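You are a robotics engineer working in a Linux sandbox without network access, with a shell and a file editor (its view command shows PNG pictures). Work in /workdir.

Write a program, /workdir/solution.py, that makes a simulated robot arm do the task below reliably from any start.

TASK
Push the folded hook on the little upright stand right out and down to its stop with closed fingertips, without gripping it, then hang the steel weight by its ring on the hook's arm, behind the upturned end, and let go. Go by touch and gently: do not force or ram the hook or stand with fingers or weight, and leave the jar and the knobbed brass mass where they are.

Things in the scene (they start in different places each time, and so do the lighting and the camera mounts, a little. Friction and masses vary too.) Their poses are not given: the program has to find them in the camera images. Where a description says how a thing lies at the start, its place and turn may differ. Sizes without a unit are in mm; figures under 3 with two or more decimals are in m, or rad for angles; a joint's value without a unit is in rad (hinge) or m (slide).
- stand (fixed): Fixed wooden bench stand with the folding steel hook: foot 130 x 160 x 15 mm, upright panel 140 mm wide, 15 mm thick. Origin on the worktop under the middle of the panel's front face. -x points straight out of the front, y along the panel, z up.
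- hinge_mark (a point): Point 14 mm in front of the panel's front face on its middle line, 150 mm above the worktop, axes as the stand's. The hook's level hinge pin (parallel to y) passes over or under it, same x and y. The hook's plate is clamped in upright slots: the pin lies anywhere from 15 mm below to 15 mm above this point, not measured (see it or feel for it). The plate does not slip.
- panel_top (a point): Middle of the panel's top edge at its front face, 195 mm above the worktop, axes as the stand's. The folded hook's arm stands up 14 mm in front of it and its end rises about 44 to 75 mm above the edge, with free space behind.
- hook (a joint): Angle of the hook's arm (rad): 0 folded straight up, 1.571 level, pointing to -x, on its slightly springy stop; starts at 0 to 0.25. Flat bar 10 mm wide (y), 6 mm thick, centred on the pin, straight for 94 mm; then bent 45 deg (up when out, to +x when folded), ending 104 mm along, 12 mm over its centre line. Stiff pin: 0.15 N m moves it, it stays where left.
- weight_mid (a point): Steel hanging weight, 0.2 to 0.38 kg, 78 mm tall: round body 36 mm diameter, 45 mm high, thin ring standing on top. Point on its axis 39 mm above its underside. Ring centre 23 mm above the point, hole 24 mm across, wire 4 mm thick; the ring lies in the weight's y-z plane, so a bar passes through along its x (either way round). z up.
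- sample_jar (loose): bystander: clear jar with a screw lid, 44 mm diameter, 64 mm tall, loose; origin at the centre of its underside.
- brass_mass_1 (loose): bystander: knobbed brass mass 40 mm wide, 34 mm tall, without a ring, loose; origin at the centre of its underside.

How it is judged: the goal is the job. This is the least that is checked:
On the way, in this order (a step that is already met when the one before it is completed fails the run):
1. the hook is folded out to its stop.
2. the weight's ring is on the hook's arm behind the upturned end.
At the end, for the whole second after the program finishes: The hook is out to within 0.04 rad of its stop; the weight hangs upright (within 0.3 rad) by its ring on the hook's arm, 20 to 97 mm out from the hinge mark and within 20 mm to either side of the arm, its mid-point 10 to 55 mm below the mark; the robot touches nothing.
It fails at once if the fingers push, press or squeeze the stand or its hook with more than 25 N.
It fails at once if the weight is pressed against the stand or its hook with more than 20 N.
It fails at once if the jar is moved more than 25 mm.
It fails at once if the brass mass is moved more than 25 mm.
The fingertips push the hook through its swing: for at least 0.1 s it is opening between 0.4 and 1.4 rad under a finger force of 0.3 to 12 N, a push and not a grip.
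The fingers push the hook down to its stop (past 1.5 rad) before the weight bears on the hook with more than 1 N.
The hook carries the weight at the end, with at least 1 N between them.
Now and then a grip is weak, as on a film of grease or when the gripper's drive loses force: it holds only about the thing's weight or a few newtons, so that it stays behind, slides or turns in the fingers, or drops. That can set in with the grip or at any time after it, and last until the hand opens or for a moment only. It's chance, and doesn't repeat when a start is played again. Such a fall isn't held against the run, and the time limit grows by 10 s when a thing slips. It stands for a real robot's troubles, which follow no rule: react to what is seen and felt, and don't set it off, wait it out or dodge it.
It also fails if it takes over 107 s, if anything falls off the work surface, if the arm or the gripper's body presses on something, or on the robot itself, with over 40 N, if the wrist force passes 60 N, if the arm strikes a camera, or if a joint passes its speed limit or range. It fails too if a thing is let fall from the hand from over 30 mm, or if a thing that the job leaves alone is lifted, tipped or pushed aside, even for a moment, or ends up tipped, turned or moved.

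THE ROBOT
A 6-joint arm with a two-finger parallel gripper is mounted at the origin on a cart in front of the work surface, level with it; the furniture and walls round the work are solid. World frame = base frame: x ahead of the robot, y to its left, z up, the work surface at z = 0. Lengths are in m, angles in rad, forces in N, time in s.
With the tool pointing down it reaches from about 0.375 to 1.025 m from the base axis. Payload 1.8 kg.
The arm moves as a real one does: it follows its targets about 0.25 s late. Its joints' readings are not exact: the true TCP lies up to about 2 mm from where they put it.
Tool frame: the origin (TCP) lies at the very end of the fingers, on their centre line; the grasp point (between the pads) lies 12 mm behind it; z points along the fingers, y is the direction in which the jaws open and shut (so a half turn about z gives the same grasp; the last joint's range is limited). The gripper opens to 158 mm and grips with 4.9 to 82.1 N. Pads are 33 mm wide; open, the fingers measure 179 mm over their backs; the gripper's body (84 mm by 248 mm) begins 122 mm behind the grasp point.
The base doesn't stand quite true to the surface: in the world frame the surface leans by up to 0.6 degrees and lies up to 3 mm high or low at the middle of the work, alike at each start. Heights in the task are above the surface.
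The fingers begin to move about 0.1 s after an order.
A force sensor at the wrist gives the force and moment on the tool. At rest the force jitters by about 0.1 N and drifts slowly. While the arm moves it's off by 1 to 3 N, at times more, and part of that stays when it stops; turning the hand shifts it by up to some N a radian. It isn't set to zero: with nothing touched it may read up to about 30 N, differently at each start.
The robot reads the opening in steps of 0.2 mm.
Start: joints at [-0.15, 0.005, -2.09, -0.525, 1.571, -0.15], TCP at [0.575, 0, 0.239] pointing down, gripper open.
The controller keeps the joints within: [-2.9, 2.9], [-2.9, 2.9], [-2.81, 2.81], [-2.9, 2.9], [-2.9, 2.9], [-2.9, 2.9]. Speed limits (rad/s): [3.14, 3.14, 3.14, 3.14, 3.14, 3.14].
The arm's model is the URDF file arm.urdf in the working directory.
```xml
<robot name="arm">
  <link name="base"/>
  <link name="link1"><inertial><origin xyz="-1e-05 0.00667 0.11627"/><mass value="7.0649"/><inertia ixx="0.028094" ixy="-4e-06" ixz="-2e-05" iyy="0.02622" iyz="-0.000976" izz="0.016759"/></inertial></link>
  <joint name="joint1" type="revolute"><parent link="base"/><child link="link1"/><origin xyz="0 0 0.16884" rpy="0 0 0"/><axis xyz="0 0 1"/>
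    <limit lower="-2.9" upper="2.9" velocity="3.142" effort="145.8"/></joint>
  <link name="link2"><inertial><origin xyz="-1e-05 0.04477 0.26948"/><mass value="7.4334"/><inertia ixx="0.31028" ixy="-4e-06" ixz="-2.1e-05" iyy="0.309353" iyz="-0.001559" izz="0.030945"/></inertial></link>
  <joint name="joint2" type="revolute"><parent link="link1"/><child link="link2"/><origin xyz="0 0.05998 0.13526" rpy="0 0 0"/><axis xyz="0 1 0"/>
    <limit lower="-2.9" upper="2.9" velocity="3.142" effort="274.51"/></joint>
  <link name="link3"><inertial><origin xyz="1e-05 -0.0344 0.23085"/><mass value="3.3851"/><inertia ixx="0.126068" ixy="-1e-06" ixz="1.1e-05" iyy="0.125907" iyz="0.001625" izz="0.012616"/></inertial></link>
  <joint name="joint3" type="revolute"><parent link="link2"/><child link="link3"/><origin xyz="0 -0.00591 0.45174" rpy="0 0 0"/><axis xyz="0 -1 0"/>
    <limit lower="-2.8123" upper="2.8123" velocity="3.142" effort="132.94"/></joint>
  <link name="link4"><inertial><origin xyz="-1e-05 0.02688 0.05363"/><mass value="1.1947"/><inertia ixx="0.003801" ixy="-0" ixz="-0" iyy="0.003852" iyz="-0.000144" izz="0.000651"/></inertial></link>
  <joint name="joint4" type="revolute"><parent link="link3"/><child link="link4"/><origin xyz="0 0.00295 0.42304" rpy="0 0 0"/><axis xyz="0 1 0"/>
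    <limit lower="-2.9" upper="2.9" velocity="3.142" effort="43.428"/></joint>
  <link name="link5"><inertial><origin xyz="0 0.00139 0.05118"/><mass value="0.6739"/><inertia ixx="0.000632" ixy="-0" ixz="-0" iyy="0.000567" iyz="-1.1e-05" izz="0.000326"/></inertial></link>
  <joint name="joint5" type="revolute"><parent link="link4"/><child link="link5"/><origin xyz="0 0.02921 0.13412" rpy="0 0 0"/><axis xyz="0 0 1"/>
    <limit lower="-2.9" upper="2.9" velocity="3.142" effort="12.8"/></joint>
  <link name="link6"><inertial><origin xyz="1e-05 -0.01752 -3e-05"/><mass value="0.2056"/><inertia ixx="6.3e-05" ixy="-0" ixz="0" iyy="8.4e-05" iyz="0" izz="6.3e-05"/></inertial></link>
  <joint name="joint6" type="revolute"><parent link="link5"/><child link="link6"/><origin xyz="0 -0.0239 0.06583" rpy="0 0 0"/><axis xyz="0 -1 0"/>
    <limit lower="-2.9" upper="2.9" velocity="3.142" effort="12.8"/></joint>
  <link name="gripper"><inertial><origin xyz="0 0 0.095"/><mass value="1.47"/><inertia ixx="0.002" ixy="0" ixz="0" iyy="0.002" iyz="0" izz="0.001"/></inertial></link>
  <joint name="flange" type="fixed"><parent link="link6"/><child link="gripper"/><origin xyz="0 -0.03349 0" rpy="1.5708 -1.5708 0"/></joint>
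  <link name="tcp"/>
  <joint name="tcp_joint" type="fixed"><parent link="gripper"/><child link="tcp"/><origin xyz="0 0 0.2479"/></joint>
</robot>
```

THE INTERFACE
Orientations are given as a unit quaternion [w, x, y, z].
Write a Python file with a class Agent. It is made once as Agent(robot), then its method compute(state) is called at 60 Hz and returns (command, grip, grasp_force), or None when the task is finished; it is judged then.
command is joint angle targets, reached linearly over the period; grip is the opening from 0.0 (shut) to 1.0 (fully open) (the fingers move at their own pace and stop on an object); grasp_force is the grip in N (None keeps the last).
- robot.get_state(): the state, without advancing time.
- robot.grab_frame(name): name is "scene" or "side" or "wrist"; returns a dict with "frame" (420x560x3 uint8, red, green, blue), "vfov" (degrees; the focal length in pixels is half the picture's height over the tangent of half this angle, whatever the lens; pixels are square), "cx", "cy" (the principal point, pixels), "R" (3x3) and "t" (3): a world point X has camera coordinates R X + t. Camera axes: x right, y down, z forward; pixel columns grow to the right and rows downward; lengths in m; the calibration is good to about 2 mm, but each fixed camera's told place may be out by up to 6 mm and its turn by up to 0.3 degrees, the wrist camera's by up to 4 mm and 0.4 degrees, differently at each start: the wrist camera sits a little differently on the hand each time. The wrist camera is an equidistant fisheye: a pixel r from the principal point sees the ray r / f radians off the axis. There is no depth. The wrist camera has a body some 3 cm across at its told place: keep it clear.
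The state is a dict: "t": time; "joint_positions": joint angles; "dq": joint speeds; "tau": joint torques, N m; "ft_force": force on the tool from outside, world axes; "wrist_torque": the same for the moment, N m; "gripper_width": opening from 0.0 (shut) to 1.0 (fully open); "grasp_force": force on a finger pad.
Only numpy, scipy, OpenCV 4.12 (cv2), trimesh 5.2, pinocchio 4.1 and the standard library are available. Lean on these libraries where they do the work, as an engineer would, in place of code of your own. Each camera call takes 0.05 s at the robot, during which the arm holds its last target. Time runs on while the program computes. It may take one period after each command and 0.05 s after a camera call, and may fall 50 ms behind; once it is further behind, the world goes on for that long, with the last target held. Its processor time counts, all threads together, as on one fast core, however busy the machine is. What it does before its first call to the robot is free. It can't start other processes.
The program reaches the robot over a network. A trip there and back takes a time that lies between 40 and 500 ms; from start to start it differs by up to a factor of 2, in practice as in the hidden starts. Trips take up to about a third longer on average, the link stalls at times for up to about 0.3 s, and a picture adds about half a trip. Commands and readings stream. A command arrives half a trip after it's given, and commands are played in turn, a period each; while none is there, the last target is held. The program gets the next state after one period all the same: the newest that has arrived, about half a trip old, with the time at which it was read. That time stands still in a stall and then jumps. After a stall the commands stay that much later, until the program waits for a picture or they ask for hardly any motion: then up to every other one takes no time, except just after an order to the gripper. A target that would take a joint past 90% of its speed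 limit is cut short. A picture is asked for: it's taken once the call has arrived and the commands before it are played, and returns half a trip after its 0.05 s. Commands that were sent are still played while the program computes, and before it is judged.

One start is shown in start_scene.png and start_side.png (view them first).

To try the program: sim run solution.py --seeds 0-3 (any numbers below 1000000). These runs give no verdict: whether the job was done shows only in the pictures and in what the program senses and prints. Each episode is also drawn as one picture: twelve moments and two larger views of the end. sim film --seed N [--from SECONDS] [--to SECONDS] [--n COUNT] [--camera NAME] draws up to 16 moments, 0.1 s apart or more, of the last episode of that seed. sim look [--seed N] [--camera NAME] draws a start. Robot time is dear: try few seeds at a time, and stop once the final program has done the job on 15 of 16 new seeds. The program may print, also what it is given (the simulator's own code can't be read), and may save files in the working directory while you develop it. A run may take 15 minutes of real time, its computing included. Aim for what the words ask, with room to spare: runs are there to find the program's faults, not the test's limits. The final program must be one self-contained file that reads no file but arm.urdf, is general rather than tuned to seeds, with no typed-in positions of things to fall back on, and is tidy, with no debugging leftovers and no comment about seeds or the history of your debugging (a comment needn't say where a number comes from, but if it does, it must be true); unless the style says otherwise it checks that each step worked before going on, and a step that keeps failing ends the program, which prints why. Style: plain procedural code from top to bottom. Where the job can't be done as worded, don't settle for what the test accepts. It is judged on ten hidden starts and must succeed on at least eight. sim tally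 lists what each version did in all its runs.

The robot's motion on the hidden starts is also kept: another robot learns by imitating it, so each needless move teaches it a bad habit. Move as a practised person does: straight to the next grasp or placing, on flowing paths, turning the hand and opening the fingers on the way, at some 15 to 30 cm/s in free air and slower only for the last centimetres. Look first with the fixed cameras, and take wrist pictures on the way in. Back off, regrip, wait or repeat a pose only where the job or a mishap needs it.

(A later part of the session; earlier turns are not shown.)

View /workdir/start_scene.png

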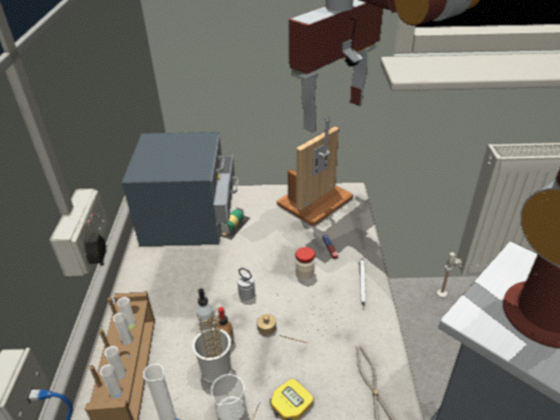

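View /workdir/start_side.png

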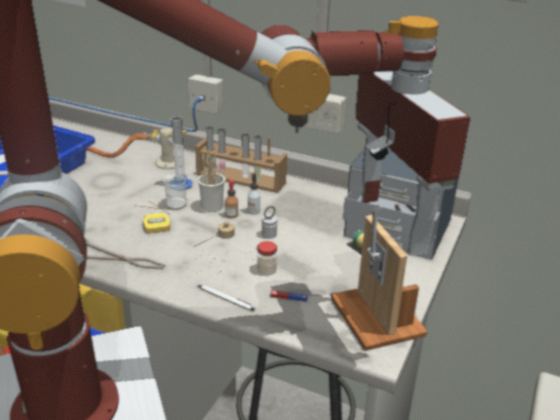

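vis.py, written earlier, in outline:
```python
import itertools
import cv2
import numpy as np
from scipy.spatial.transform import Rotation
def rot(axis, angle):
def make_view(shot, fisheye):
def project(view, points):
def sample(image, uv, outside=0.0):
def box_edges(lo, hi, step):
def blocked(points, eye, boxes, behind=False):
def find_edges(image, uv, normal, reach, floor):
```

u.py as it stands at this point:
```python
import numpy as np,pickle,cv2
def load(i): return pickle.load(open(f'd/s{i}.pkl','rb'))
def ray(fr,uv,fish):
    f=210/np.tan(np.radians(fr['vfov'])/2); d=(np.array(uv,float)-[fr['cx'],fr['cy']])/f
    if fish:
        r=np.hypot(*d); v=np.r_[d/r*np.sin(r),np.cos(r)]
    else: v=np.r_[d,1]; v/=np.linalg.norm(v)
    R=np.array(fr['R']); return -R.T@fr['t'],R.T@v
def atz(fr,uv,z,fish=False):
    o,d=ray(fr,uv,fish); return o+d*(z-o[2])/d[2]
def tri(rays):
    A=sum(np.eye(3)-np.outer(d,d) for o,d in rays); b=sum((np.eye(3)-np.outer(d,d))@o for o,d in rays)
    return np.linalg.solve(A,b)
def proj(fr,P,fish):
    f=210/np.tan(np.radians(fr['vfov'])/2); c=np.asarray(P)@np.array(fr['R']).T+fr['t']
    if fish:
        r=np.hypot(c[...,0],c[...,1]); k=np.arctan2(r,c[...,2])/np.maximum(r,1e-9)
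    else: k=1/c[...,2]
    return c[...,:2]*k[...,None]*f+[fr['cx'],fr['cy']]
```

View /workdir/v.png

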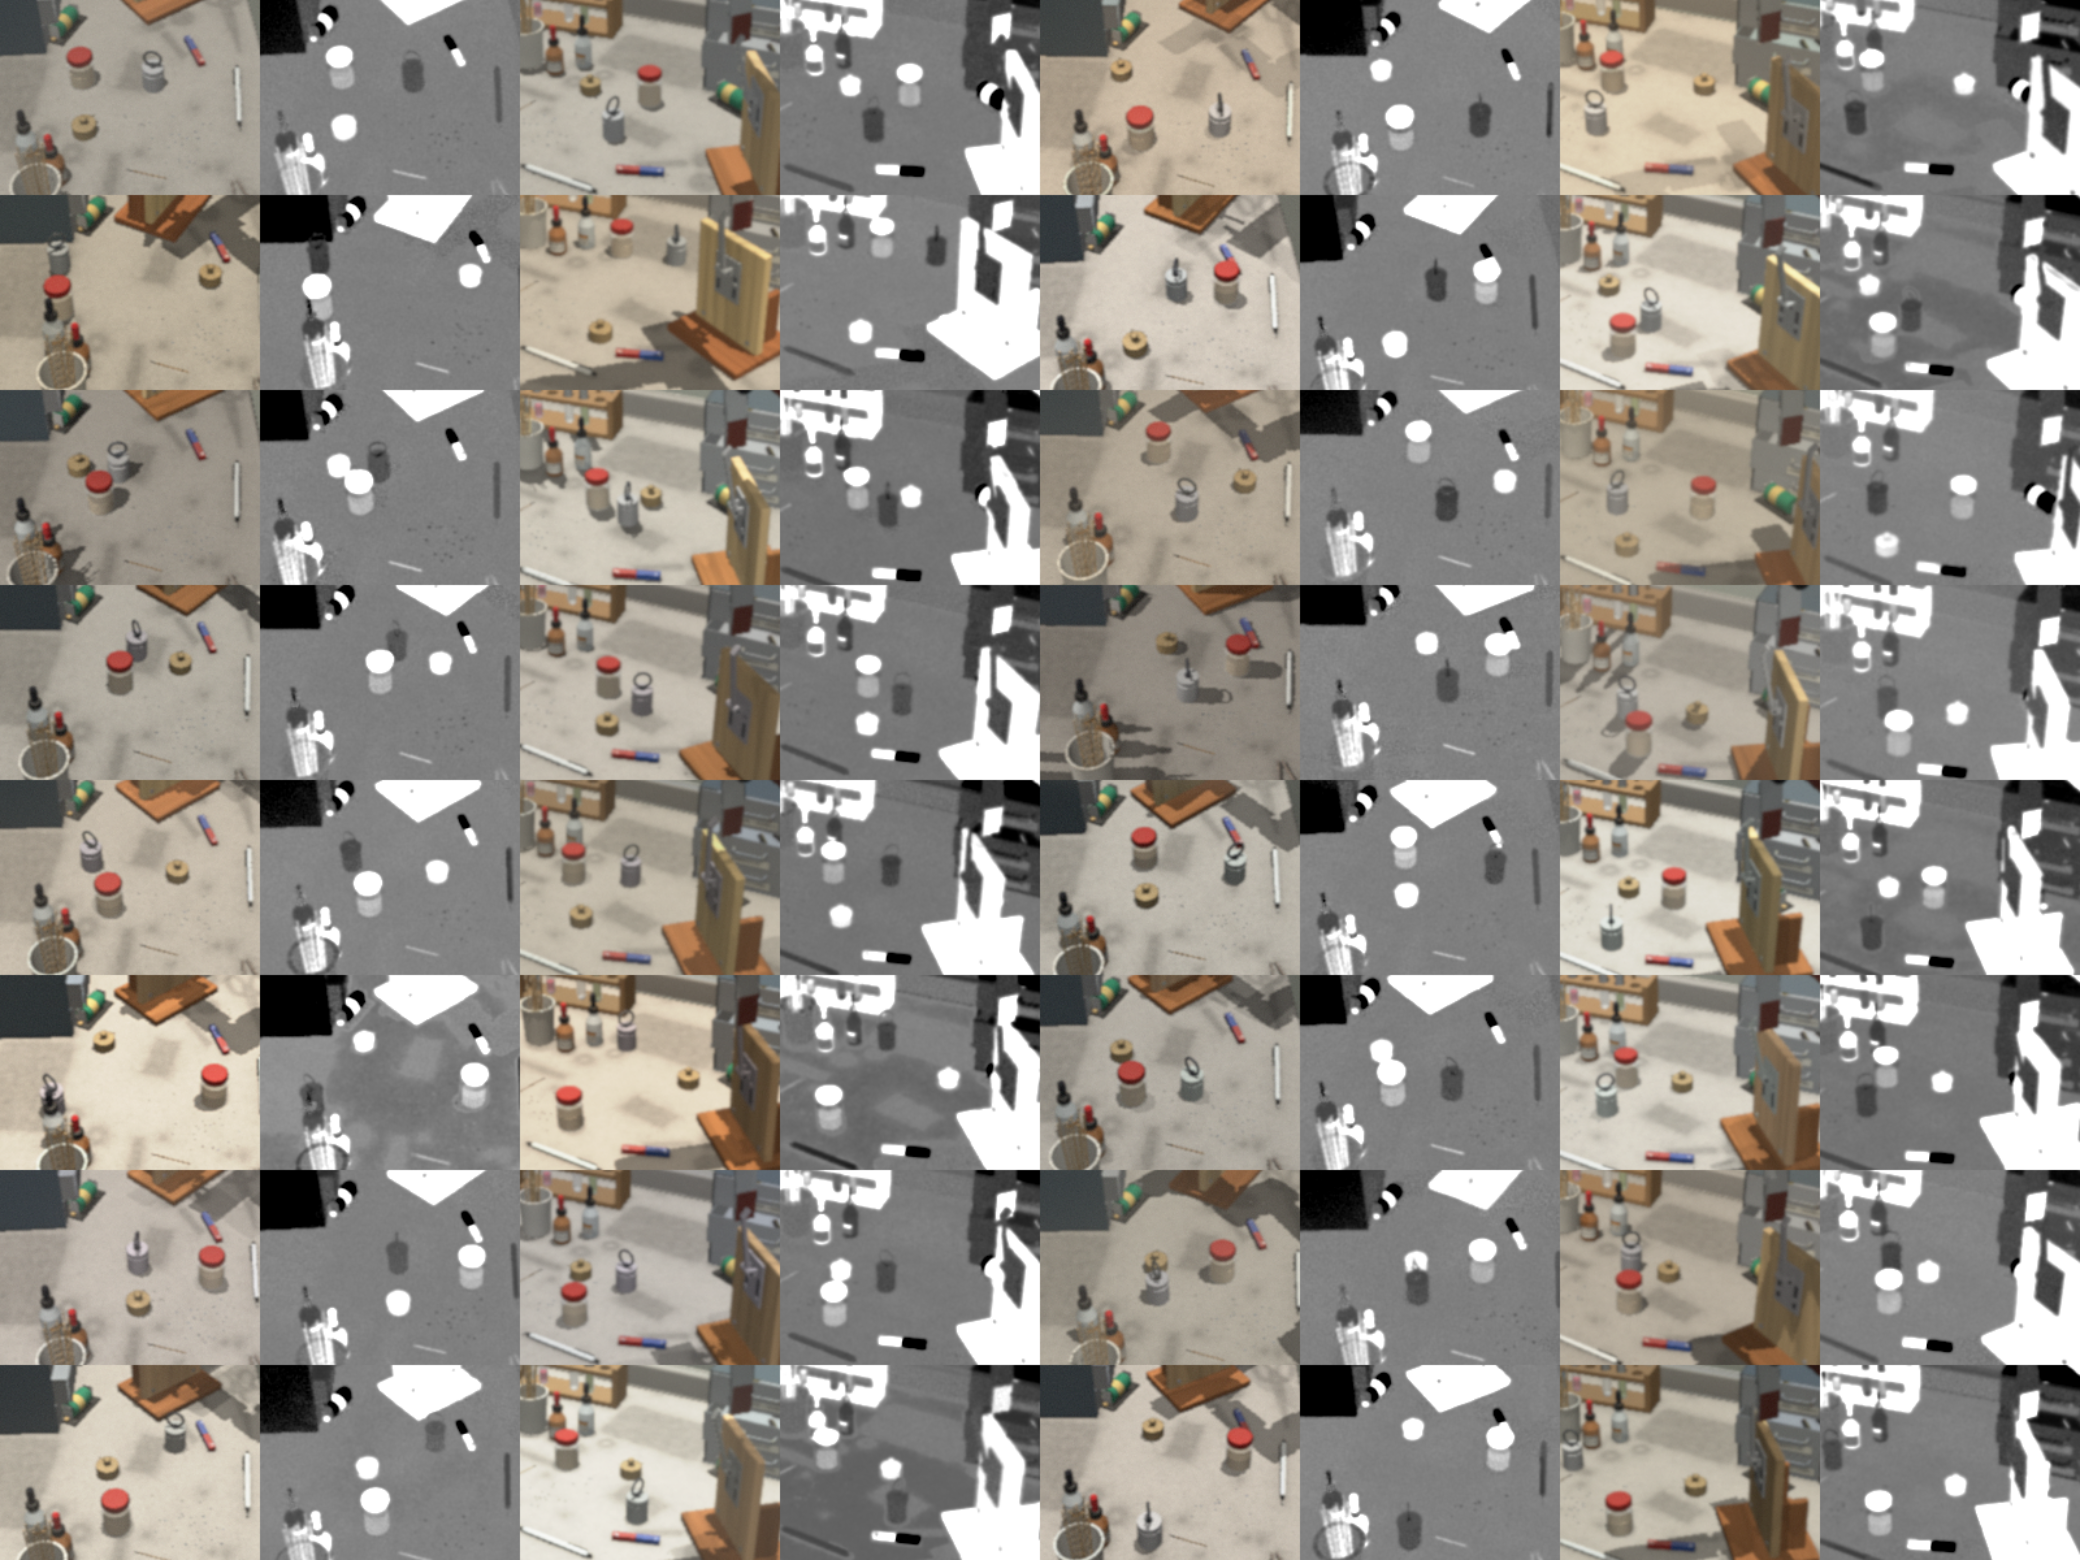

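```bash
cd /workdir; cat > t5.py <<'E'
from vis import *
from u import load
import pinocchio as pin
m=pin.buildModelFromUrdf('arm.urdf'); d=m.createData(); f=m.getFrameId('tcp')
o=load(2); pin.framesForwardKinematics(m,d,o['st']['joint_positions']); T=d.oMf[f]; print(T)
R,p=T.rotation,T.translation
v=make_view(o['wrist'],True); print(R.T@(v['eye']-p), v['R']@R)
ims=[]
for n,plane in (('wrist','x'),('scene','x'),('side','x'),('scene','y'),('side','y')):
  acc=0
  for i in (range(16) if n=='wrist' else [2]):
    o=load(i); v=make_view(o[n],n=='wrist')
    a,z=np.meshgrid(np.arange(.14,-.14,-.0005) if plane=='x' else np.arange(-.07,.07,.0005),np.arange(.2,-.02,-.0005))
    if plane=='x': P=np.dstack([0*a+(.0165 if n=='wrist' else -.0165),a,z])+p
    else: P=np.dstack([a,0*a+(.0895 if n=='scene' else -.0895),z])+p
    acc=acc+sample(v['rgb'],project(v,P))/(16 if n=='wrist' else 1)
  im=np.clip(acc*1.6,0,255); im[::40,::4]=255; im[::4,::40]=255; ims.append(im)
cv2.imwrite('v.png',cv2.resize(np.vstack([np.hstack(ims[:2]),np.hstack(ims[2:])]),None,fx=1.5,fy=1.5).astype('u1')[...,::-1])
E
python3 t5.py
```

View /workdir/v.png

```text
  R =
   0.999977 5.12207e-05 -0.00681157
 5.8613e-05   -0.999999  0.00108506
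-0.00681151 -0.00108544   -0.999976
  p =    0.572884 0.000399225    0.237057

[ 0.08047197  0.00873167 -0.22890595] [[-2.80407132e-04  9.99999886e-01  3.87404733e-04]
 [-9.72274853e-01 -1.82041743e-04 -2.33840924e-01]
 [-2.33840827e-01 -4.42234542e-04  9.72274793e-01]]
```

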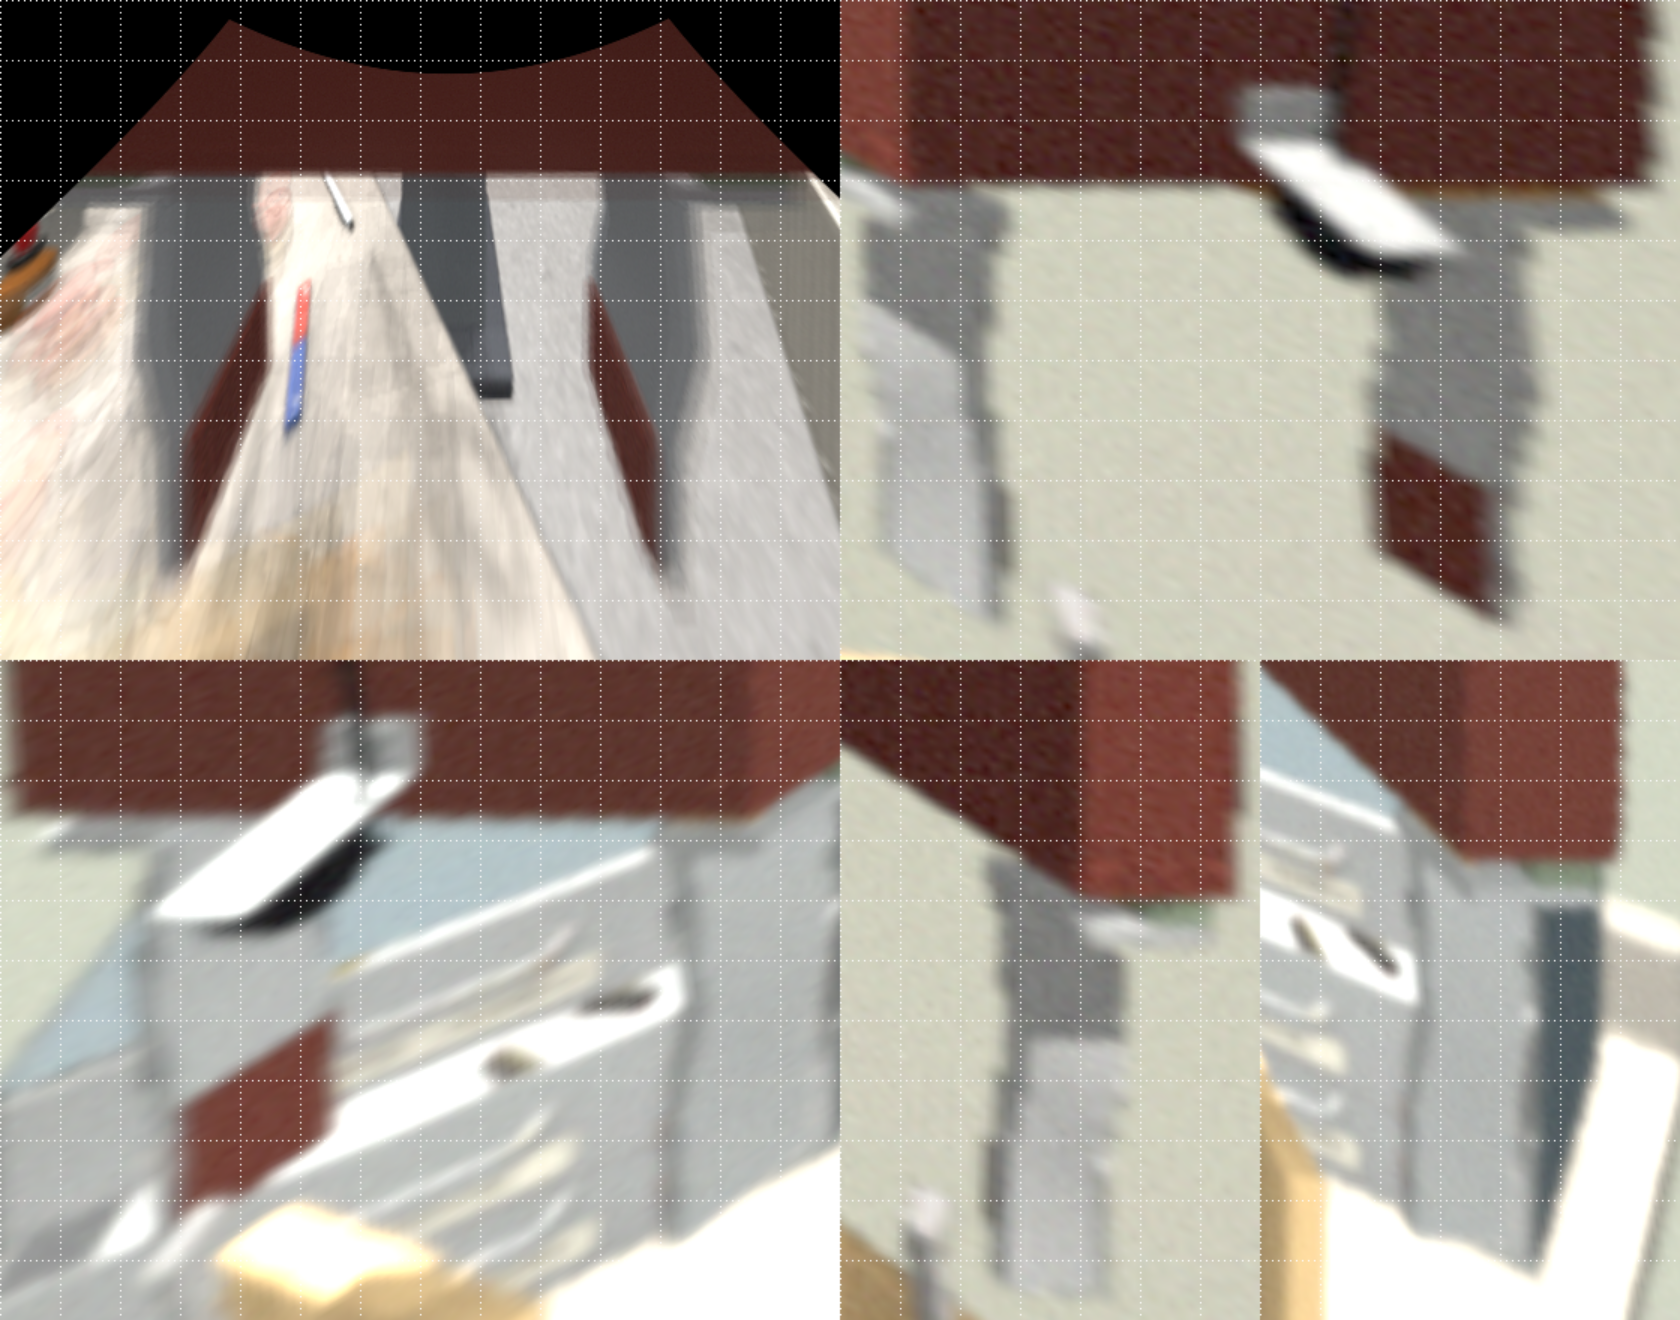

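```bash
cd /workdir; cat > p_head.py <<'E'
"""Fold out the hook with closed fingertips, then hang the steel weight on it by its ring.

A hand pose is (x, y, z, yaw, tilt): the TCP, the heading of the tool's x axis, and the lean
about the jaw axis (0 is straight down).  The stand's and the weight's poses are (R, origin).
"""
import itertools
from types import SimpleNamespace

import cv2
import numpy as np
import pinocchio as pin
from scipy import ndimage

cv2.setNumThreads(1)

DT = 1 / 60
UP = np.array([0.0, 0.0, 1.0])

# Stand and hook, in the stand's frame.  Boxes are (low corner, high corner).
PANEL = ((0.0005, -0.0695, 0.015), (0.0145, 0.0695, 0.1945))
FOOT = ((-0.0545, -0.0795, 0.0), (0.0745, 0.0795, 0.015))
BRACES = [((0.015, y, 0.015), (0.059, y + 0.010, 0.102)) for y in (-0.055, 0.045)]
STAND = [PANEL, FOOT] + BRACES
PLATE = ((-0.003, -0.025, -0.052), (0.0, 0.025, 0.023))  # heights from the pin
PIN_X, PIN_Z = -0.014, 0.150
BEND, END_OUT, END_UP = 0.094, 0.104, 0.012
BAR_HALF_WIDTH, BAR_HALF_THICK = 0.005, 0.003

# Weight, from the middle of its underside.
BODY_R, BODY_H = 0.018, 0.045
RING_Z, RING_R, WIRE_R = 0.062, 0.014, 0.002

MODEL = pin.buildModelFromUrdf("arm.urdf")
DATA = MODEL.createData()
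TCP = MODEL.getFrameId("tcp")


class Failure(Exception):
    """A step that cannot be completed."""


# ---------------------------------------------------------------- geometry

def rot(x=0.0, y=0.0, z=0.0):
    return pin.rpy.rpyToMatrix(float(x), float(y), float(z))


def to_world(frame, points):
    return np.asarray(points) @ frame[0].T + frame[1]


def to_local(frame, points):
    return (np.asarray(points) - frame[1]) @ frame[0]


def unit(vectors):
    return vectors / (np.linalg.norm(vectors, axis=-1, keepdims=True) + 1e-12)


def nearest_half_turn(angle, to):
    return to + (angle - to + np.pi / 2) % np.pi - np.pi / 2


def heading(R):
    return np.arctan2(R[1, 0], R[0, 0])


def circle(radius, z, count=24):
    a = np.arange(count) * 2 * np.pi / count
    return np.c_[radius * np.cos(a), radius * np.sin(a), np.full(count, z)]


def grid(centre, half, step):
    """Points of a level square grid."""
    offsets = np.arange(-half, half + step / 2, step)
    x, y = np.meshgrid(offsets, offsets, indexing="ij")
    return np.stack([x, y, 0 * x], axis=-1) + centre


def box_edges(boxes, step):
    """Points along the edges of boxes, and the edges' directions there."""
    points, tangents = [], []
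    for (low, high), k in itertools.product(boxes, range(3)):
        i, j = (k + 1) % 3, (k + 2) % 3
        count = max(1, int((high[k] - low[k]) / step))
        for a, b in itertools.product((low[i], high[i]), (low[j], high[j])):
            p = np.zeros((count, 3))
            p[:, i], p[:, j] = a, b
            p[:, k] = low[k] + (np.arange(count) + 0.5) / count * (high[k] - low[k])
            points.append(p)
            tangents.append(np.tile(np.eye(3)[k], (count, 1)))
    return np.vstack(points), np.vstack(tangents)


def hidden_by(boxes, points, eye):
    """Which points have one of the boxes between them and the eye."""
    toward = unit(eye - points) + 1e-12
    hidden = np.zeros(len(points), bool)
    for low, high in boxes:
        a, b = (np.add(low, 2e-4) - points) / toward, (np.add(high, -2e-4) - points) / toward
        enter, leave = np.minimum(a, b).max(1), np.maximum(a, b).min(1)
        hidden |= (enter < leave) & (leave > 0)
    return hidden


E
cat > p_vis.py <<'E'
# ---------------------------------------------------------------- pictures

def make_view(shot, fisheye):
    """Calibration and colour channels of a picture, white-balanced on its light parts."""
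    rgb = cv2.GaussianBlur(shot["frame"].astype(np.float32), (0, 0), 0.7) + 8
    few = rgb[::6, ::6].reshape(-1, 3)
    rgb /= np.median(few[few.sum(1) > np.percentile(few.sum(1), 70)], axis=0)
    r, g, b = cv2.split(rgb)
    R, t = np.array(shot["R"]), np.array(shot["t"])
    red = np.log(r / b)
    return SimpleNamespace(
        R=R, t=t, eye=-R.T @ t, fisheye=fisheye, centre=np.array([shot["cx"], shot["cy"]]),
        f=len(rgb) / 2 / np.tan(np.radians(shot["vfov"]) / 2),
        light=(r + g + b) / 3, red=red, green=np.log(g / b), tint=cv2.merge([r - g, g - b]))


def project(view, points):
    c = points @ view.R.T + view.t
    if view.fisheye:
        r = np.maximum(np.hypot(c[..., 0], c[..., 1]), 1e-9)
        scale = np.arctan2(r, c[..., 2]) / r
    else:
        scale = 1 / c[..., 2]
    return c[..., :2] * scale[..., None] * view.f + view.centre


def sample(image, pixels, outside=0.0):
    flat = pixels.reshape(-1, 2).astype(np.float32)
    rows = np.resize(flat, (-(-len(flat) // 1024), 1024, 2))
    values = cv2.remap(image, rows, None, cv2.INTER_LINEAR, borderValue=(outside,) * 4)
    channels = image.shape[2:]
    return values.reshape((-1,) + channels)[:len(flat)].reshape(pixels.shape[:-1] + channels)


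def blur(image, sigma):
    return cv2.GaussianBlur(image.astype(np.float32), (0, 0), sigma)


def find_edges(image, pixels, normals, reach, floor):
    """Offset of the likeliest edge along each normal, and how far to trust it (0 to 1)."""
    steps = np.arange(-reach - 1, reach + 1.01, 0.5)
    profile = sample(image, pixels[:, None] + normals[:, None] * steps[:, None], np.nan)
    slope = np.nan_to_num(np.linalg.norm(np.atleast_3d(profile[:, 2:] - profile[:, :-2]), axis=2))
    steps, before, mid, after = steps[2:-2], slope[:, :-2], slope[:, 1:-1], slope[:, 2:]
    peaks = (mid >= before) & (mid > after) & (mid > floor)
    best = np.arange(len(pixels)), (peaks * np.sqrt(mid) * np.exp(-(steps / reach) ** 2)).argmax(1)
    a, b, c = before[best], mid[best], after[best]
    offset = steps[best[1]] + 0.25 * (c - a) / np.maximum(2 * b - a - c, 1e-6)
    return offset * peaks[best], peaks[best] * np.minimum(b / (3 * floor), 1)


def fit_edges(parts, start, sigma, reaches):
    """Move a model's parameters until its outlines lie on edges in the pictures.

    Each part is (image, weakest edge, outline, place): outline(p) gives the visible model points
    and their tangents, place(p, points) their pixels.  sigma is how far each parameter may be
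    from start.  Returns the parameters and the share of the outline that found an edge.
    """
    start, sigma = np.array(start, float), np.array(sigma, float)
    p = start.copy()
    for reach in reaches:
        rows = []
        for image, floor, outline, place in parts:
            points, tangents = outline(p)
            if len(points):
                pixels = place(p, points)
                normals = unit(place(p, points + 1e-4 * tangents) - pixels)[:, ::-1] * [1, -1]
                slopes = [((place(p + d, points) - pixels) * normals).sum(1) * 1e3
                          for d in np.diag(sigma * 1e-3)]
                inside = sample(np.ones(image.shape[:2], np.float32), pixels) > 0.99
                rows.append(np.c_[(*find_edges(image, pixels, normals, reach, floor), *slopes)][inside])
        if not sum(map(len, rows)):
            return p, 0.0
        rows = np.vstack(rows)
        offset, trust, J = rows[:, 0], rows[:, 1], rows[:, 2:]
        step = np.zeros(len(p))
        for _ in range(5):
            w = 0.5 * trust / (1 + ((offset - J @ step) / (0.3 * reach)) ** 2)
            step = np.linalg.solve(J.T @ (J * w[:, None]) + np.eye(len(p)),
                                   J.T @ (w * offset) - (p - start) / sigma)
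        p += step * sigma
    return p, np.mean(trust * (np.abs(offset - J @ step) < 1))


# ---------------------------------------------------------------- finding the stand

def wood_mask(view):
    return (view.red > 0.16) & (view.green > 0.1) & (view.green > 0.3 * view.red)


def workspace(step):
    """Points of the worktop's plane that the hand can reach."""
    points = grid([0.55, 0, 0], 0.6, step).reshape(-1, 3)
    radius = np.linalg.norm(points, axis=1)
    return points[(radius > 0.33) & (radius < 1.0) & (points[:, 0] > 0.15)]


def search_stand(views):
    """The place and heading at which the stand best covers the wood in all views."""
    masks = [blur(wood_mask(view), 2.5) for view in views]

    def cover(places, points):
        return sum(sample(mask, project(view, places[:, None] + points)).mean(1)
                   for mask, view in zip(masks, views))

    places = workspace(0.01)
    score = cover(places, np.linspace(0.01, 0.185, 7)[:, None] * UP)
    peak = places[score.argmax()]
    near = (score > 0.85 * score.max()) & (np.linalg.norm(places - peak, axis=1) < 0.12)
    place = places[near].mean(0)
    yaw = np.arctan2(place[1], place[0])
    rim = np.array([[0.007, y, z] for y in (-0.066, 0.066) for z in (0.05, 0.12, 0.191)]
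                   + [[0.007, y, 0.191] for y in (-0.035, 0.035)]
                   + [[x, y, 0.012] for x in (-0.051, 0.01, 0.071) for y in (-0.076, 0, 0.076)])
    for half, step, turns in ((0.049, 0.007, np.arange(-80, 81, 8)), (0.008, 0.002, np.arange(-8, 9, 2))):
        places, yaws = grid(place, half, step).reshape(-1, 3), yaw + np.radians(turns)
        score = np.array([cover(places, rim @ rot(z=a).T) for a in yaws])
        i, j = np.unravel_index(score.argmax(), score.shape)
        yaw, place = yaws[i], places[j]
    return place, yaw


def find_stand(fixed, wrist):
    """The stand's pose and the pin's height.  Also aligns the fixed views to the wrist view."""
    views = fixed + [wrist]
    place, yaw = search_stand(views)
    points, tangents = box_edges(STAND, 0.006)

    def frame(p):
        return rot(z=p[3]), p[:3]

    def part(k, view):
        def outline(p):
            seen = ~hidden_by(STAND, points, to_local(frame(p), view.eye))
            return points[seen], tangents[seen]

        def place(p, local):
            return project(view, to_world(frame(p), local)) + np.r_[p[4:], 0, 0][2 * k:2 * k + 2]

        return view.tint, 0.012, outline, place

    p, quality = fit_edges([part(k, view) for k, view in enumerate(views)], [*place, yaw, 0, 0, 0, 0],
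                           [0.01, 0.01, 0.004, 0.1, 3, 3, 3, 3], (8, 6, 4, 3, 2, 2))
    log("stand", p[:3] * 1e3, np.degrees(p[3]), p[4:], quality)
    if quality < 0.35:
        raise Failure("the stand is not to be seen")
    for view, shift in zip(fixed, p[4:].reshape(2, 2)):
        view.centre = view.centre + shift
    return frame(p), find_pin_height(fixed, frame(p))


def find_pin_height(views, stand):
    """The pin's height on the stand, from the steel plate's top and bottom against the wood."""
    heights = PIN_Z + np.arange(-0.018, 0.018, 0.0005)
    score = np.zeros(len(heights))
    for view in views:
        eye = to_local(stand, view.eye)
        across = np.linspace(0.0, 0.018, 7) * np.sign(eye[1])  # the half that the hook does not hide
        for edge, outward in ((PLATE[0][2], -0.002), (PLATE[1][2], 0.002)):
            line = np.c_[np.full(7, PLATE[0][0] / 2), across, np.full(7, edge)] + heights[:, None, None] * UP
            wood, steel = (sample(view.red, project(view, to_world(stand, line + d * UP)))
                           for d in (outward, -outward))
            score += (wood - steel).mean(1) * max(-unit(eye)[0], 0)
    top = score > 0.8 * score.max()
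    return np.average(heights[top], weights=score[top] - 0.8 * score.max())


# ---------------------------------------------------------------- finding the loose things

def spots(views, masks, height, radius, count=1):
    """Places on the worktop where a patch of this size, at this height, shows in all the masks."""
    places = workspace(0.004)
    score = []
    for view, mask in zip(views, masks):
        size = 0.6 * radius * view.f / np.linalg.norm(view.eye - places.mean(0))
        patch = np.maximum(blur(mask, size) - blur(mask, 2 * size), 0)
        score.append(sample(patch, project(view, places + height * UP)))
    score = np.sqrt(np.prod(score, axis=0))
    found = []
    for _ in range(count):
        found.append(places[score.argmax()])
        log("  spot", found[-1], score.max())
        score[np.linalg.norm(places - found[-1], axis=1) < 0.03] = 0
    return found


def steel_mask(view):
    """Steel is a little bluer than the worktop around it, in light and in shadow."""
    plain = (np.abs(view.red) < 0.07)[::4, ::4]
    around = blur(view.red[::4, ::4] * plain, 6) / (blur(plain, 6) + 1e-3)
    blueness = cv2.resize(around, view.red.shape[::-1]) - view.red
    return np.clip(blueness / 0.06, 0, 1) * (blueness < 0.25)


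def ring_contrast(views, frames):
    """For each pose of the weight, how much darker its wire is than what lies beside it."""
    a = np.linspace(-0.6, np.pi + 0.6, 15)
    wire = np.c_[0 * a, RING_R * np.cos(a), RING_Z + RING_R * np.sin(a)]
    along = np.c_[0 * a, -np.sin(a), np.cos(a)]
    points = np.array([to_world(frame, wire) for frame in frames])
    tangents = np.array([along @ frame[0].T for frame in frames])
    score = 0
    for view in views:
        side = 2.2 * WIRE_R * unit(np.cross(tangents, view.eye - points))
        left, mid, right = (np.log(sample(view.light, project(view, points + k * side), 1.0)) for k in (-1, 0, 1))
        score += np.clip(0.25 * (left + right) + 0.5 * np.minimum(left, right) - mid, -0.1, 0.3).mean(1)
    return score / len(views)
E
cat > t6.py <<'E'
exec(open('p_head.py').read()+open('p_vis.py').read())
from u import load
import time,sys
np.set_printoptions(precision=3,suppress=True,linewidth=200)
log=print
ims=[]
for i in range(16):
    print('---',i)
    o=load(i); t=time.time(); V=[make_view(o[n],n=='wrist') for n in('scene','side','wrist')]
    stand,pz=find_stand(V[:2],V[2]); print('pin',pz,time.time()-t); F=V[:2]
    jar=spots(F,[(v.red>.4)&(v.green<.2*v.red) for v in F],.06,.022,2)
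    br=spots(F,[wood_mask(v)&(v.green>.5*v.red)&(v.red<.8) for v in F],.013,.018,2)
    for c in spots(F,[steel_mask(v) for v in F],.024,.02,3):
        fr=[(rot(z=a),p) for a in np.arange(18)*np.pi/18 for p in grid(c,.004,.002).reshape(-1,3)]
        s=ring_contrast(F,fr); k=s.argmax(); print('    ring',round(s.max(),3),round(np.degrees(heading(fr[k][0]))),fr[k][1])
    print(time.time()-t)
E
python3 t6.py
```

```text
--- 0
stand [589.446  58.145  -2.394] -13.560080064627899 [ 1.883  1.583 -0.92   1.594] 0.6613854091953147
pin 0.1564226070644474 0.06699967384338379
  spot [0.542 0.324 0.   ] 0.3654298
  spot [0.53  0.352 0.   ] 0.0658002
  spot [0.458 0.4   0.   ] 0.4207509
  spot [0.558 0.572 0.   ] 0.24610451
  spot [0.446 0.256 0.   ] 0.40610147
  spot [0.49  0.484 0.   ] 0.28282994
  spot [0.662 0.32  0.   ] 0.21532248
    ring 0.183 120 [0.444 0.254 0.   ]
    ring 0.083 60 [0.492 0.48  0.   ]
    ring 0.008 40 [0.658 0.316 0.   ]
0.14419770240783691
--- 1
stand [582.618 135.634  -2.809] 15.8272940768861 [-0.38  -0.037  4.408  3.053] 0.671940768829851
pin 0.14108210853960057 0.06075453758239746
  spot [0.526 0.44  0.   ] 0.35953417
  spot [0.554 0.428 0.   ] 0.056219496
  spot [0.406 0.224 0.   ] 0.44356057
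  spot [0.586 0.184 0.   ] 0.2752054
  spot [0.606 0.38  0.   ] 0.37989235
  spot [0.67  0.288 0.   ] 0.28884363
  spot [0.49  0.484 0.   ] 0.27328917
    ring 0.077 160 [0.608 0.378 0.   ]
    ring 0.01 70 [0.666 0.286 0.   ]
    ring 0.112 60 [0.49  0.486 0.   ]
0.1357283592224121
--- 2
stand [574.235  59.463  -4.02 ] -11.40338366129944 [-1.636  2.957  0.551 -4.449] 0.7006328169104884
pin 0.1501763256726582 0.05878138542175293
  spot [0.458 0.36  0.   ] 0.36170426
  spot [0.43  0.488 0.   ] 0.084160835
  spot [0.546 0.328 0.   ] 0.4051585
  spot [0.43  0.524 0.   ] 0.27066985
  spot [0.49  0.292 0.   ] 0.39570227
  spot [0.49  0.488 0.   ] 0.3272482
  spot [0.658 0.308 0.   ] 0.24169454
    ring 0.092 140 [0.488 0.294 0.   ]
    ring 0.069 60 [0.49  0.484 0.   ]
    ring 0.015 60 [0.662 0.312 0.   ]
0.13321375846862793
--- 3
stand [569.815  54.864  -0.9  ] 4.347644709506048 [-1.028  0.663  0.808  2.897] 0.5191453140807817
pin 0.13597063797722564 0.060057640075683594
  spot [0.47  0.332 0.   ] 0.3761621
  spot [0.458 0.36  0.   ] 0.059852134
  spot [0.43  0.232 0.   ] 0.44734126
  spot [0.53  0.108 0.   ] 0.26137653
  spot [0.506 0.26  0.   ] 0.41002077
  spot [0.494 0.484 0.   ] 0.2994804
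  spot [0.714 0.4   0.   ] 0.23126589
    ring 0.13 70 [0.506 0.264 0.   ]
    ring 0.116 60 [0.494 0.48  0.   ]
    ring 0.009 30 [0.71  0.404 0.   ]
0.1345221996307373
--- 4
stand [569.432 110.192  -6.096] -6.547242754039515 [ 0.082 -0.885 -0.733  0.69 ] 0.6831782072545047
pin 0.14873830553739226 0.05794024467468262
  spot [0.442 0.392 0.   ] 0.35998815
  spot [0.43 0.42 0.  ] 0.02554728
  spot [0.41  0.268 0.   ] 0.42977053
  spot [0.226 0.476 0.   ] 0.31860685
  spot [0.534 0.348 0.   ] 0.40204093
  spot [0.49  0.488 0.   ] 0.30056268
  spot [0.298 0.568 0.   ] 0.29711723
    ring 0.064 100 [0.53 0.35 0.  ]
    ring 0.092 60 [0.49  0.484 0.   ]
    ring 0.01 80 [0.294 0.566 0.   ]
0.13438081741333008
--- 5
stand [603.74  112.367  -3.825] -5.355544082327231 [-1.114 -0.009 -3.358 -1.013] 0.6483579579598918
pin 0.13519567179730455 0.05774259567260742
  spot [0.362 0.264 0.   ] 0.3888009
  spot [0.438 0.484 0.   ] 0.04334281
  spot [0.586 0.296 0.   ] 0.42097828
  spot [0.262 0.508 0.   ] 0.27879986
  spot [0.538 0.448 0.   ] 0.3501503
  spot [0.306 0.568 0.   ] 0.2738952
  spot [0.71  0.404 0.   ] 0.26194444
    ring 0.091 90 [0.536 0.45  0.   ]
    ring 0.005 60 [0.308 0.564 0.   ]
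    ring 0.009 0 [0.706 0.406 0.   ]
0.13393354415893555
--- 6
stand [587.371  64.358  -0.059] -2.1910922006207976 [-2.488 -0.062  1.06  -0.928] 0.6745878056906327
pin 0.16444499868410137 0.05903887748718262
  spot [0.37  0.248 0.   ] 0.3999127
  spot [0.382 0.22  0.   ] 0.065888144
  spot [0.418 0.364 0.   ] 0.42753148
  spot [0.546 0.008 0.   ] 0.26666257
  spot [0.482 0.3   0.   ] 0.4019846
  spot [0.49  0.484 0.   ] 0.30643687
  spot [0.306 0.568 0.   ] 0.26926768
    ring 0.198 40 [0.48  0.302 0.   ]
    ring 0.119 60 [0.494 0.48  0.   ]
    ring 0.017 170 [0.31  0.566 0.   ]
0.13501596450805664
--- 7
stand [576.611  92.303  -3.191] -6.844090904647947 [ 0.953  2.197 -1.883 -0.515] 0.5635061596265573
pin 0.14167603803686613 0.05785322189331055
  spot [0.41  0.392 0.   ] 0.36917898
  spot [0.398 0.42  0.   ] 0.042794455
  spot [0.506 0.324 0.   ] 0.42175415
  spot [0.262 0.508 0.   ] 0.2680718
  spot [0.47 0.2  0.  ] 0.2928297
  spot [0.494 0.484 0.   ] 0.27392718
  spot [0.658 0.324 0.   ] 0.22067474
    ring 0.135 120 [0.468 0.202 0.   ]
    ring 0.095 60 [0.496 0.48  0.   ]
    ring 0.016 110 [0.658 0.328 0.   ]
0.1339554786682129
--- 8
stand [596.763  38.6    -2.69 ] 6.86009328626275 [-0.907 -1.715  2.949  3.673] 0.6219426666696867
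pin 0.13836942041257125 0.05873513221740723
  spot [0.446 0.408 0.   ] 0.36233345
  spot [0.458 0.38  0.   ] 0.04615592
  spot [0.59  0.332 0.   ] 0.42509612
  spot [0.226 0.476 0.   ] 0.30965418
  spot [0.378 0.3   0.   ] 0.38293636
  spot [0.302 0.568 0.   ] 0.2980094
  spot [0.662 0.324 0.   ] 0.23155248
    ring 0.225 50 [0.378 0.302 0.   ]
    ring 0.012 90 [0.298 0.566 0.   ]
    ring 0.008 10 [0.658 0.328 0.   ]
0.13476777076721191
--- 9
stand [602.038  57.859  -1.458] 10.489045634480195 [ 0.162  2.68  -4.317  0.856] 0.6426324249531568
pin 0.15322478402807538 0.05780625343322754
  spot [0.394 0.22  0.   ] 0.38093725
  spot [0.382 0.248 0.   ] 0.06923241
  spot [0.43 0.4  0.  ] 0.40436488
  spot [0.67  0.244 0.   ] 0.29895723
  spot [0.462 0.272 0.   ] 0.3659687
  spot [0.71 0.4  0.  ] 0.2633928
  spot [0.666 0.304 0.   ] 0.24825034
    ring 0.177 40 [0.462 0.272 0.   ]
    ring 0.006 20 [0.706 0.404 0.   ]
    ring 0.008 50 [0.67  0.306 0.   ]
0.13464140892028809
--- 10
stand [602.336  55.354  -5.461] -9.465097146189372 [ 0.363 -1.453 -0.816 -2.475] 0.5991298539718745
pin 0.14691243867053447 0.05993056297302246
  spot [0.534 0.284 0.   ] 0.33551344
  spot [0.434 0.488 0.   ] 0.056097474
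  spot [0.382 0.232 0.   ] 0.40510073
  spot [0.558 0.576 0.   ] 0.265238
  spot [0.402 0.34  0.   ] 0.38370553
  spot [0.49  0.488 0.   ] 0.27413186
  spot [0.778 0.184 0.   ] 0.21918721
    ring 0.109 120 [0.404 0.342 0.   ]
    ring 0.085 60 [0.492 0.486 0.   ]
    ring 0.001 120 [0.774 0.18  0.   ]
0.1368708610534668
--- 11
stand [568.417  77.942  -4.264] -13.133139119342065 [-0.373  0.385  0.792 -4.519] 0.6974869724209151
pin 0.13573439176187999 0.057915687561035156
  spot [0.398 0.22  0.   ] 0.3748372
  spot [0.398 0.252 0.   ] 0.09361567
  spot [0.518 0.272 0.   ] 0.40595248
  spot [0.558 0.568 0.   ] 0.27107912
  spot [0.414 0.328 0.   ] 0.38240293
  spot [0.486 0.484 0.   ] 0.31065786
  spot [0.702 0.4   0.   ] 0.25560597
    ring 0.112 50 [0.414 0.328 0.   ]
    ring 0.093 60 [0.488 0.48  0.   ]
    ring 0.013 20 [0.7   0.402 0.   ]
0.1344773769378662
--- 12
stand [577.557 127.106  -0.738] -8.554548066891519 [ 1.28   0.523 -4.119  1.377] 0.6314750675644193
pin 0.1431722018272268 0.05896282196044922
  spot [0.514 0.3   0.   ] 0.36930954
  spot [0.526 0.272 0.   ] 0.07097478
  spot [0.454 0.356 0.   ] 0.42403457
  spot [0.678 0.244 0.   ] 0.28026628
  spot [0.378 0.228 0.   ] 0.38039497
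  spot [0.494 0.484 0.   ] 0.3021532
  spot [0.306 0.576 0.   ] 0.25188264
    ring 0.198 160 [0.38 0.23 0.  ]
    ring 0.119 60 [0.496 0.482 0.   ]
    ring 0.001 170 [0.31  0.572 0.   ]
0.13663721084594727
--- 13
stand [602.026 113.454   0.513] -5.858888299891601 [ 0.671  1.938 -2.89   1.239] 0.5881916300985283
pin 0.13413158677945675 0.05960988998413086
  spot [0.462 0.376 0.   ] 0.37269735
  spot [0.45  0.404 0.   ] 0.06009957
  spot [0.546 0.324 0.   ] 0.43195018
  spot [0.574 0.172 0.   ] 0.25389662
  spot [0.402 0.304 0.   ] 0.38986012
  spot [0.71 0.4  0.  ] 0.2686575
  spot [0.498 0.484 0.   ] 0.24823202
    ring 0.151 90 [0.4   0.308 0.   ]
    ring 0.011 10 [0.706 0.402 0.   ]
    ring 0.115 60 [0.496 0.48  0.   ]
0.13692378997802734
--- 14
stand [597.85   67.554  -3.283] 12.988578191891781 [-1.798  0.493 -0.121  1.649] 0.5629159587615588
pin 0.15027725852640922 0.05903768539428711
  spot [0.422 0.264 0.   ] 0.38150606
  spot [0.43  0.488 0.   ] 0.056904893
  spot [0.514 0.32  0.   ] 0.38922992
  spot [0.662 0.252 0.   ] 0.27970377
  spot [0.462 0.368 0.   ] 0.38692528
  spot [0.49  0.484 0.   ] 0.27562615
  spot [0.658 0.324 0.   ] 0.24062906
    ring 0.109 60 [0.462 0.37  0.   ]
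    ring 0.086 60 [0.494 0.482 0.   ]
    ring 0.01 60 [0.656 0.32  0.   ]
0.13519930839538574
--- 15
stand [581.607 121.377  -3.18 ] -12.833099962792097 [2.693 1.043 0.45  2.505] 0.6014956323798075
pin 0.14908919735614218 0.05946755409240723
  spot [0.386 0.228 0.   ] 0.40246493
  spot [0.398 0.2   0.   ] 0.094037846
  spot [0.542 0.28  0.   ] 0.436729
  spot [0.678 0.244 0.   ] 0.2863391
  spot [0.37 0.44 0.  ] 0.369458
  spot [0.302 0.572 0.   ] 0.31493327
  spot [0.662 0.312 0.   ] 0.2703115
    ring 0.2 50 [0.372 0.438 0.   ]
    ring 0.009 100 [0.298 0.568 0.   ]
    ring 0.024 60 [0.664 0.312 0.   ]
0.1378164291381836
```

```bash
cd /workdir; cat > p_mot.py <<'E'
# ---------------------------------------------------------------- moving

def hand_frame(pose):
    return rot(y=pose[4], z=pose[3]) @ np.diag([1.0, -1.0, -1.0]), np.array(pose[:3])


def forward(q):
    pin.framesForwardKinematics(MODEL, DATA, q)
    return DATA.oMf[TCP].rotation.copy(), DATA.oMf[TCP].translation.copy()


def inverse(pose, q):
    """Joint angles for a hand pose, starting from the near-by angles q."""
    R, p = hand_frame(pose)
    for _ in range(3):
        now = forward(q)
        J = pin.computeFrameJacobian(MODEL, DATA, q, TCP, pin.LOCAL_WORLD_ALIGNED)
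        q = q + J.T @ np.linalg.solve(J @ J.T + 1e-6 * np.eye(6), np.r_[p - now[1], pin.log3(R @ now[0].T)])
    return q


def tick(arm):
    """Send the present target for one period and take in the next state."""
    arm.q = inverse(arm.pose, arm.q)
    arm.state = yield arm.q, float(np.clip(arm.opening / 0.158, 0, 1)), 30.0
    arm.hand = forward(np.array(arm.state["joint_positions"]))
    arm.force += 0.4 * (arm.state["ft_force"] - arm.force)
    trace(arm)


def hold(arm, seconds):
    for _ in range(round(seconds / DT)):
        yield from tick(arm)


def leg(point, yaw, speed, tilt=0.0, opening=np.nan):
    """A stretch of path: where it ends, how fast it goes, and an opening to order at its start."""
    return np.r_[point, yaw, tilt], speed, opening


def move(arm, legs, stop=None):
    """Run through the legs with rounded corners.  True if stop() ended it early."""
    poses = np.array([arm.pose] + [pose for pose, _, _ in legs])
    change = np.diff(poses, axis=0)
    spans = np.max([np.linalg.norm(change[:, :3], axis=1) / [speed for _, speed, _ in legs],
                    np.abs(change[:, 3]) / 1.5, np.abs(change[:, 4]) / 0.9], axis=0)
    knots = np.r_[0, np.cumsum(spans + 1e-6)]
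    window = np.hanning(25)
    times = np.arange(-12, knots[-1] / DT + 13) * DT
    path = np.column_stack([np.interp(times, knots, column) for column in poses.T])
    path = ndimage.convolve1d(path, window / window.sum(), axis=0, mode="nearest")
    for time, pose in zip(times, path):
        opening = legs[max(np.searchsorted(knots[:-1], time) - 1, 0)][2]
        arm.pose, arm.opening = pose, arm.opening if np.isnan(opening) else opening
        yield from tick(arm)
        if stop and stop():
            return True
    return False


def look(arm, name):
    shot = arm.robot.grab_frame(name)
    keep(arm, name, shot)
    return make_view(shot, name == "wrist")


E
cat > p_dbg.py <<'E'

import pickle, atexit
np.set_printoptions(precision=3, suppress=True, linewidth=200)
REC = dict(trace=[], shots=[], log=[])
NOW = [0.0]
def log(*a):
    print("%.2f" % NOW[0], *a); REC["log"].append((NOW[0], len(REC["trace"]), a))
def trace(arm):
    s = arm.state; NOW[0] = s["t"]
    REC["trace"].append(np.r_[s["t"], arm.pose, arm.hand[1], s["ft_force"], s["gripper_width"] * .158, s["grasp_force"], arm.q, s["joint_positions"], s["wrist_torque"], arm.opening])
def keep(arm, name, shot):
    REC["shots"].append((name, shot, arm.robot.get_state(), len(REC["trace"])))
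def dump():
    name = "d/run_%d.pkl" % int(abs(REC["shots"][0][2]["ft_force"][0]) * 1e6)
    pickle.dump(REC, open(name, "wb")); print("DUMP", name)
_compute = Agent.compute
def compute(self, state):
    try:
        out = _compute(self, state)
    except Exception:
        import traceback; print(traceback.format_exc()); out = None
    if out is None: dump()
    return out
Agent.compute = compute
E
cat > p_x.py <<'E'
def job(robot, state):
    q = np.array(state["joint_positions"])
    hand = forward(q)
    arm = SimpleNamespace(robot=robot, state=state, q=q, hand=hand, pose=np.r_[hand[1], heading(hand[0]), 0], opening=0.158, force=np.array(state["ft_force"]))
    F = [look(arm, "scene"), look(arm, "side")]
    stand, pz = find_stand(F, look(arm, "wrist")); log("pin", pz, pz+stand[1][2])
    c = spots(F,[steel_mask(v) for v in F],.024,.02,1)[0]
    fr=[(rot(z=a),p) for a in np.arange(18)*np.pi/18 for p in grid(c,.004,.002).reshape(-1,3)]
    w=fr[ring_contrast(F,fr).argmax()]
    sy = heading(stand[0]); wy = nearest_half_turn(heading(w[0]), sy); py = sy + np.sign(wy-sy)*np.pi/2
    S = lambda x, z: to_world(stand, [x, 0, z])
    top = stand[1][2] + pz + 0.106 + 0.02
    arc = lambda a: S(PIN_X + 0.007 - 0.078*np.sin(a) + 0.003*np.cos(a), pz + 0.078*np.cos(a) + 0.003*np.sin(a))
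    legs = [leg([*arm.pose[:2], top+.005], arm.pose[3], 0.2), leg(S(0.028, pz+0.131), py, 0.2, opening=0), leg(S(0.025, pz+0.08), py, 0.15)]
    legs += [leg(arc(a), py, 0.07) for a in np.linspace(0, np.pi/2-0.12, 12)]
    yield from move(arm, legs)
    yield from hold(arm, 0.6)
    f0 = arm.force.copy(); log("slow")
    hit = yield from move(arm, [leg(arc(np.pi/2)-0.008*UP, py, 0.005)], lambda: arm.force[2]-f0[2] > 5)
    log("hit", hit, arm.hand[1], arm.force-f0); zc = arm.hand[1][2]
    arm.pose[2] = zc
    yield from hold(arm, 0.7)
    yield from move(arm, [leg([*arm.pose[:2], 0.21], py, 0.2), leg([*w[1][:2], 0.21], wy, 0.25, opening=0.056), leg([*w[1][:2], 0.10], wy, 0.2)])
    look(arm, "wrist")
    yield from hold(arm, 0.7)
    look(arm, "wrist")
    yield from move(arm, [leg([*w[1][:2], 0.02], wy, 0.08)], lambda: arm.force[2]-f0[2] > 10)
    look(arm, "wrist"); log("close")
    arm.opening = 0
    yield from hold(arm, 1.2)
    look(arm, "wrist"); log("lift")
    yield from move(arm, [leg([*w[1][:2], 0.11], wy, 0.15), leg(S(PIN_X-END_OUT-0.03, pz+0.009-0.042), sy, 0.2)])
    yield from hold(arm, 0.7)
    for n in ("wrist", "scene", "side"): look(arm, n)


class Agent:
    def __init__(self, robot):
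        self.robot = robot
        self.steps = None

    def compute(self, state):
        try:
            if self.steps is None:
                self.steps = job(self.robot, state)
                return next(self.steps)
            return self.steps.send(state)
        except StopIteration:
            return None
        except Failure as why:
            print("Stopped:", why)
            return None
E
cat > run.sh <<'E'
#!/bin/bash
sim run $1 --seeds $2 > out.txt; cat out.txt
awk '/^seed/{s=$2; sub(":","",s)} /DUMP/{print "mv",$2,"d/r" s ".pkl"}' out.txt | sh
E
chmod +x run.sh; cat p_head.py p_vis.py p_mot.py p_x.py p_dbg.py > x.py; ./run.sh x.py 0,6
```

```text
seed 0: ran (21.66 s, 0.09 s of it while the program computed)
  peaks (forces smoothed over 0.04 s; joint_speed as a share of its limit): {'wrist_N': 27.99, 'joint_speed': 0.5}
  printed:
    0.00 stand [589.446  58.145  -2.394] -13.560080064627899 [ 1.883  1.583 -0.92   1.594] 0.6613854091953147
    0.00 pin 0.1564226070644474 0.1540283796055562
    0.00   spot [0.446 0.256 0.   ] 0.40610147
    6.26 slow
    8.32 hit True [0.507 0.078 0.16 ] [-5.468  0.357  5.33 ]
    14.09 close
    15.77 lift
    DUMP d/run_8050955.pkl
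seed 6: ran (22.22 s, 0.09 s of it while the program computed)
  peaks (forces smoothed over 0.04 s; joint_speed as a share of its limit): {'wrist_N': 25.48, 'joint_speed': 0.44}
  printed:
    0.00 stand [587.371  64.358  -0.059] -2.1910922006207976 [-2.488 -0.062  1.06  -0.928] 0.6745878056906327
    0.00 pin 0.16444499868410137 0.16438562559073192
    0.00   spot [0.482 0.3   0.   ] 0.4019846
    5.76 slow
    8.80 hit True [0.503 0.067 0.165] [-7.038 -0.308  5.427]
    14.59 close
    16.38 lift
    DUMP d/run_8293295.pkl
seed 0 drawn, picture: /workdir/pics/film_18_0.png
seed 6 drawn, picture: /workdir/pics/film_18_6.png
2 run
```

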